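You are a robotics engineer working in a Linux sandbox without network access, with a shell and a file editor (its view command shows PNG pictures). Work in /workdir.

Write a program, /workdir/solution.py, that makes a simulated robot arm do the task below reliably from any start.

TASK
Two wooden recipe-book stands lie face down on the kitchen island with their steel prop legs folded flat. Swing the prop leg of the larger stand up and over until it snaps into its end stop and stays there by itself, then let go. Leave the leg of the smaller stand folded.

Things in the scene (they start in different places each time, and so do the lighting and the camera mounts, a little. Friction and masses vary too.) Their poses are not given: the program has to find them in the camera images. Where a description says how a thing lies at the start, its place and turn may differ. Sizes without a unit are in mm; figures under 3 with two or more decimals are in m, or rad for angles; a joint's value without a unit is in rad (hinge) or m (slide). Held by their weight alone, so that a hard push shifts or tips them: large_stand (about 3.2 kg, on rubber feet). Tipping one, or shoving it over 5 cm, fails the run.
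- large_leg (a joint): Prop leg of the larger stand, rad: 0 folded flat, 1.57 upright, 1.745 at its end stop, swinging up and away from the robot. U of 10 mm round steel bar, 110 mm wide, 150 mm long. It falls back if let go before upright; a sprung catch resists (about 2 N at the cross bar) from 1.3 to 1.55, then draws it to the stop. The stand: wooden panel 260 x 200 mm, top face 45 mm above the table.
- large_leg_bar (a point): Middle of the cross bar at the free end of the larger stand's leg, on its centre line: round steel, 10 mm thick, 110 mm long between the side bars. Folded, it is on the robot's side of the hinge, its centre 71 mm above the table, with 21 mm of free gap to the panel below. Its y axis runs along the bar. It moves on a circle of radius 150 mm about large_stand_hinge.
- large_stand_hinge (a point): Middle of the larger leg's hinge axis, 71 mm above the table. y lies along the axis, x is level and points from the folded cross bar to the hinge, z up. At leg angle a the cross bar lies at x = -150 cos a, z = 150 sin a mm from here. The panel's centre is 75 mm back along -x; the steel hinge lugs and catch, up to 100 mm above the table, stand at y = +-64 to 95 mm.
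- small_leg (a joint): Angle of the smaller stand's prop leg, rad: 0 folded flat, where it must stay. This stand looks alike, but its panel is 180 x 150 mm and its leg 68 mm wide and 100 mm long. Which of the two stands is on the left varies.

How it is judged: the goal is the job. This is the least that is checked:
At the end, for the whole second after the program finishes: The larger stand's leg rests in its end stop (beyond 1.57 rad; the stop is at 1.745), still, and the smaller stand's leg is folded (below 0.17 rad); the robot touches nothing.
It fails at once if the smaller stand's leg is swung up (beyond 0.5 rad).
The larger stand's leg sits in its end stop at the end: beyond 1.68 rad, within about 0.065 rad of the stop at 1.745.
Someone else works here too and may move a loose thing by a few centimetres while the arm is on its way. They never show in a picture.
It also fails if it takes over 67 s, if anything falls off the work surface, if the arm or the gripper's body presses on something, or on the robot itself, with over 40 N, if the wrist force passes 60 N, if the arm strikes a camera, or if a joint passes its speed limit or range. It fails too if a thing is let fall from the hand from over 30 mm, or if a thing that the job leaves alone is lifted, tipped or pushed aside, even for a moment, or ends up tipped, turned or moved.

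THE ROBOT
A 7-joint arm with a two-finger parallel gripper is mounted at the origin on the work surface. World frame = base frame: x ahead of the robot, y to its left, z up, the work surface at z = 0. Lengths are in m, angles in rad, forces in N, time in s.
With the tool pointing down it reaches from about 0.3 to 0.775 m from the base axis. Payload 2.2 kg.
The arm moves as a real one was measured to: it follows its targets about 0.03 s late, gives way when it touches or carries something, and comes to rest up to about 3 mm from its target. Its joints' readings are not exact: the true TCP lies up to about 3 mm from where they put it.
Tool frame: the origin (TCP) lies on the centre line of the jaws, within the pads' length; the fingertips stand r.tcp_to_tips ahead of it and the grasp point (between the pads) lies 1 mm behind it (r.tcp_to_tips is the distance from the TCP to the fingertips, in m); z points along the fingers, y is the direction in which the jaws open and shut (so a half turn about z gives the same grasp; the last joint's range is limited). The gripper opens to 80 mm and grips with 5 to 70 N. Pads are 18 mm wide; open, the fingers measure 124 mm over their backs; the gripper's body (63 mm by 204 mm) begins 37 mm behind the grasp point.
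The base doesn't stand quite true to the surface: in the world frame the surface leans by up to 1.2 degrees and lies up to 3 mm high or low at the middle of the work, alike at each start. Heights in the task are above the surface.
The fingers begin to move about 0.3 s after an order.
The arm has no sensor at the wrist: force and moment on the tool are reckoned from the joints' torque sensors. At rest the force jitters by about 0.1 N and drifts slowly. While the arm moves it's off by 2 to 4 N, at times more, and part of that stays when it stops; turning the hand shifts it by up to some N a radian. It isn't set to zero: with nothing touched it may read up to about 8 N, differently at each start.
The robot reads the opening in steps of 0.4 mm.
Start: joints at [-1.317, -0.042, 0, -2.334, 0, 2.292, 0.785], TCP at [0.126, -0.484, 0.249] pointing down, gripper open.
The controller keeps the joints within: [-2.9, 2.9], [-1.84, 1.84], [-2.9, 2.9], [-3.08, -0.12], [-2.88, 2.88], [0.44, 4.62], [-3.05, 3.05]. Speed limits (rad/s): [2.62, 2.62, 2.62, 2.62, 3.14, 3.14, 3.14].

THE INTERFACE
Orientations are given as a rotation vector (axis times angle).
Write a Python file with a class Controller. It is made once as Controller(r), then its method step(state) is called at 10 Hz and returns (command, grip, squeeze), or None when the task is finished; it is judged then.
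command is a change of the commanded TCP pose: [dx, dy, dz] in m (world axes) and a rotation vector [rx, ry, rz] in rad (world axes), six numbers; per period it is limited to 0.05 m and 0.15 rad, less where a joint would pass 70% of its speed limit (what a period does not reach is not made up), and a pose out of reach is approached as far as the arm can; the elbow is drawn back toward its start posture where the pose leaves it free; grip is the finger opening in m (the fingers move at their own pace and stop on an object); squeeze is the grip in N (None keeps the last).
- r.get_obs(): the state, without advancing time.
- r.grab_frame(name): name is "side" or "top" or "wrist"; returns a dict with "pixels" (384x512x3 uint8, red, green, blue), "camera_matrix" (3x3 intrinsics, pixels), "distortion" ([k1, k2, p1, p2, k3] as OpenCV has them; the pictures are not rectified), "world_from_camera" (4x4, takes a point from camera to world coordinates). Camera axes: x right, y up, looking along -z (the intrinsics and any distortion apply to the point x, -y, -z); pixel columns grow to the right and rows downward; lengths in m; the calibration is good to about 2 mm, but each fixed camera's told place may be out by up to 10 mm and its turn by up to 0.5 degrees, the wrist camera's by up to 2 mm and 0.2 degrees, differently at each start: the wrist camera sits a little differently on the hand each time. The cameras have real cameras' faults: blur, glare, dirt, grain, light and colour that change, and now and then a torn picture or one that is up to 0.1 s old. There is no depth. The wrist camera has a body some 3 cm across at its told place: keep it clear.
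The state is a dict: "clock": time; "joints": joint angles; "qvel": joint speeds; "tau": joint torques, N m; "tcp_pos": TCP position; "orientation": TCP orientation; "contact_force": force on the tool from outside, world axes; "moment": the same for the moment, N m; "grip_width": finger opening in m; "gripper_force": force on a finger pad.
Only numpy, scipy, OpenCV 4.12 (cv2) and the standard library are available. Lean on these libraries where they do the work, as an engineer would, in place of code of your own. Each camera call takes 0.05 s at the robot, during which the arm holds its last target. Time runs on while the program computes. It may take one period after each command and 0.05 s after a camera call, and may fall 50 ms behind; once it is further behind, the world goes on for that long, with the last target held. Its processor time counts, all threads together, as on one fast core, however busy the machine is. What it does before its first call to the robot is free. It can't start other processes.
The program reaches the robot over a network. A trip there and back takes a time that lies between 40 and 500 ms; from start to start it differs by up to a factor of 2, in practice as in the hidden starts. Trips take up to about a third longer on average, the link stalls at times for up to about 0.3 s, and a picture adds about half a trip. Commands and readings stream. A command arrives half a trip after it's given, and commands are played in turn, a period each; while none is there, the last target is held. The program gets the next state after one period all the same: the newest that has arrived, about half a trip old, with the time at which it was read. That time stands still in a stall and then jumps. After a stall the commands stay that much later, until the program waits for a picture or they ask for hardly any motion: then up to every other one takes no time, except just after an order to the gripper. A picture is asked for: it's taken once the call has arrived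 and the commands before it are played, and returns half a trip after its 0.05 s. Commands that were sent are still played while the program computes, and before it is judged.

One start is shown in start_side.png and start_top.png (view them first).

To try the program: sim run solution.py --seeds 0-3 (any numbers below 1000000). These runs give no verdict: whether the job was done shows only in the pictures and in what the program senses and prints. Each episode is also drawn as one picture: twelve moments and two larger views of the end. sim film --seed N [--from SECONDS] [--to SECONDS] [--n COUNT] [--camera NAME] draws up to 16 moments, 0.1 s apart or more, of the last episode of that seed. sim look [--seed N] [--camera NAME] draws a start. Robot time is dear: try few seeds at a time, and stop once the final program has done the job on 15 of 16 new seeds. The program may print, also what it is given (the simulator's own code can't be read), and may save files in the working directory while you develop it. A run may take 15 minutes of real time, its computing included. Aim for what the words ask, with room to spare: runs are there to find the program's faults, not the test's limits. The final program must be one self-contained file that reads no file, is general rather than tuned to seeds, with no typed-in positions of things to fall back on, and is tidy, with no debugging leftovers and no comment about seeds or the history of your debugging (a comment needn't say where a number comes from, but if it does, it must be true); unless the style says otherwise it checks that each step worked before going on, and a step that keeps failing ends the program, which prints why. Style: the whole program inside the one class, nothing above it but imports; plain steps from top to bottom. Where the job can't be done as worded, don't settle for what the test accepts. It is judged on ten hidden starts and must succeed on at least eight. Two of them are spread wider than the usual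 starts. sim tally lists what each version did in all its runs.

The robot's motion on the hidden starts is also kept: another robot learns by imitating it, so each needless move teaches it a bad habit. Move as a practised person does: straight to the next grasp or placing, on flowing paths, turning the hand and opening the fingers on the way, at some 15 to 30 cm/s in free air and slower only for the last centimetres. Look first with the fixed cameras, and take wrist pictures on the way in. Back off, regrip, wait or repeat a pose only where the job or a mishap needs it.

View /workdir/start_side.png

View /workdir/start_top.png

```bash
cd /workdir; ls -la; sim --help; sim run --help; sim look --help; sim film --help; nproc; python3 -c "import cv2,scipy;print(cv2.__version__,scipy.__version__)"
```

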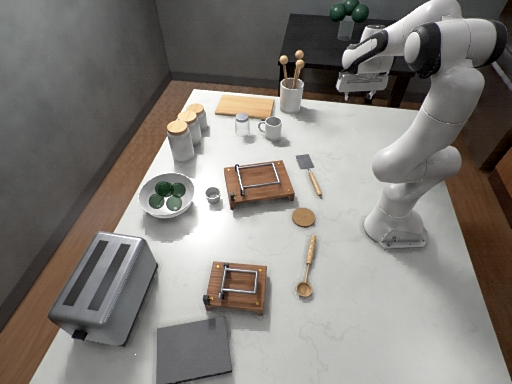

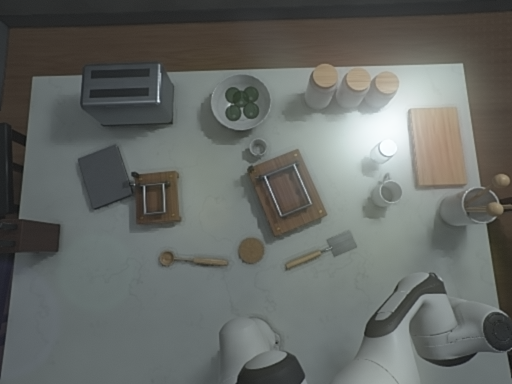

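```text
total 480
drwxr-xr-x  3 agent agent   4096 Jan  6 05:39 .
drwxr-xr-x 23 root  root    4096 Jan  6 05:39 ..
drwxr-xr-x  2 agent agent   4096 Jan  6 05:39 pics
-rw-r--r--  1 agent agent 270711 Jan  1  1970 start_side.png
-rw-r--r--  1 agent agent 204312 Jan  1  1970 start_top.png
usage: sim [-h] {run,look,film,tally} ...

positional arguments:
  {run,look,film,tally}

options:
  -h, --help            show this help message and exit
usage: sim run [-h] [--seeds SEEDS] [--film] program

positional arguments:
  program

options:
  -h, --help     show this help message and exit
  --seeds SEEDS
  --film
usage: sim look [-h] [--seed SEED] [--camera CAMERA]

options:
  -h, --help       show this help message and exit
  --seed SEED
  --camera CAMERA
usage: sim film [-h] [--seed SEED] [--from START] [--to STOP] [--n N]
                [--camera CAMERA]

options:
  -h, --help       show this help message and exit
  --seed SEED
  --from START
  --to STOP
  --n N
  --camera CAMERA
4
4.12.0 1.16.1
```

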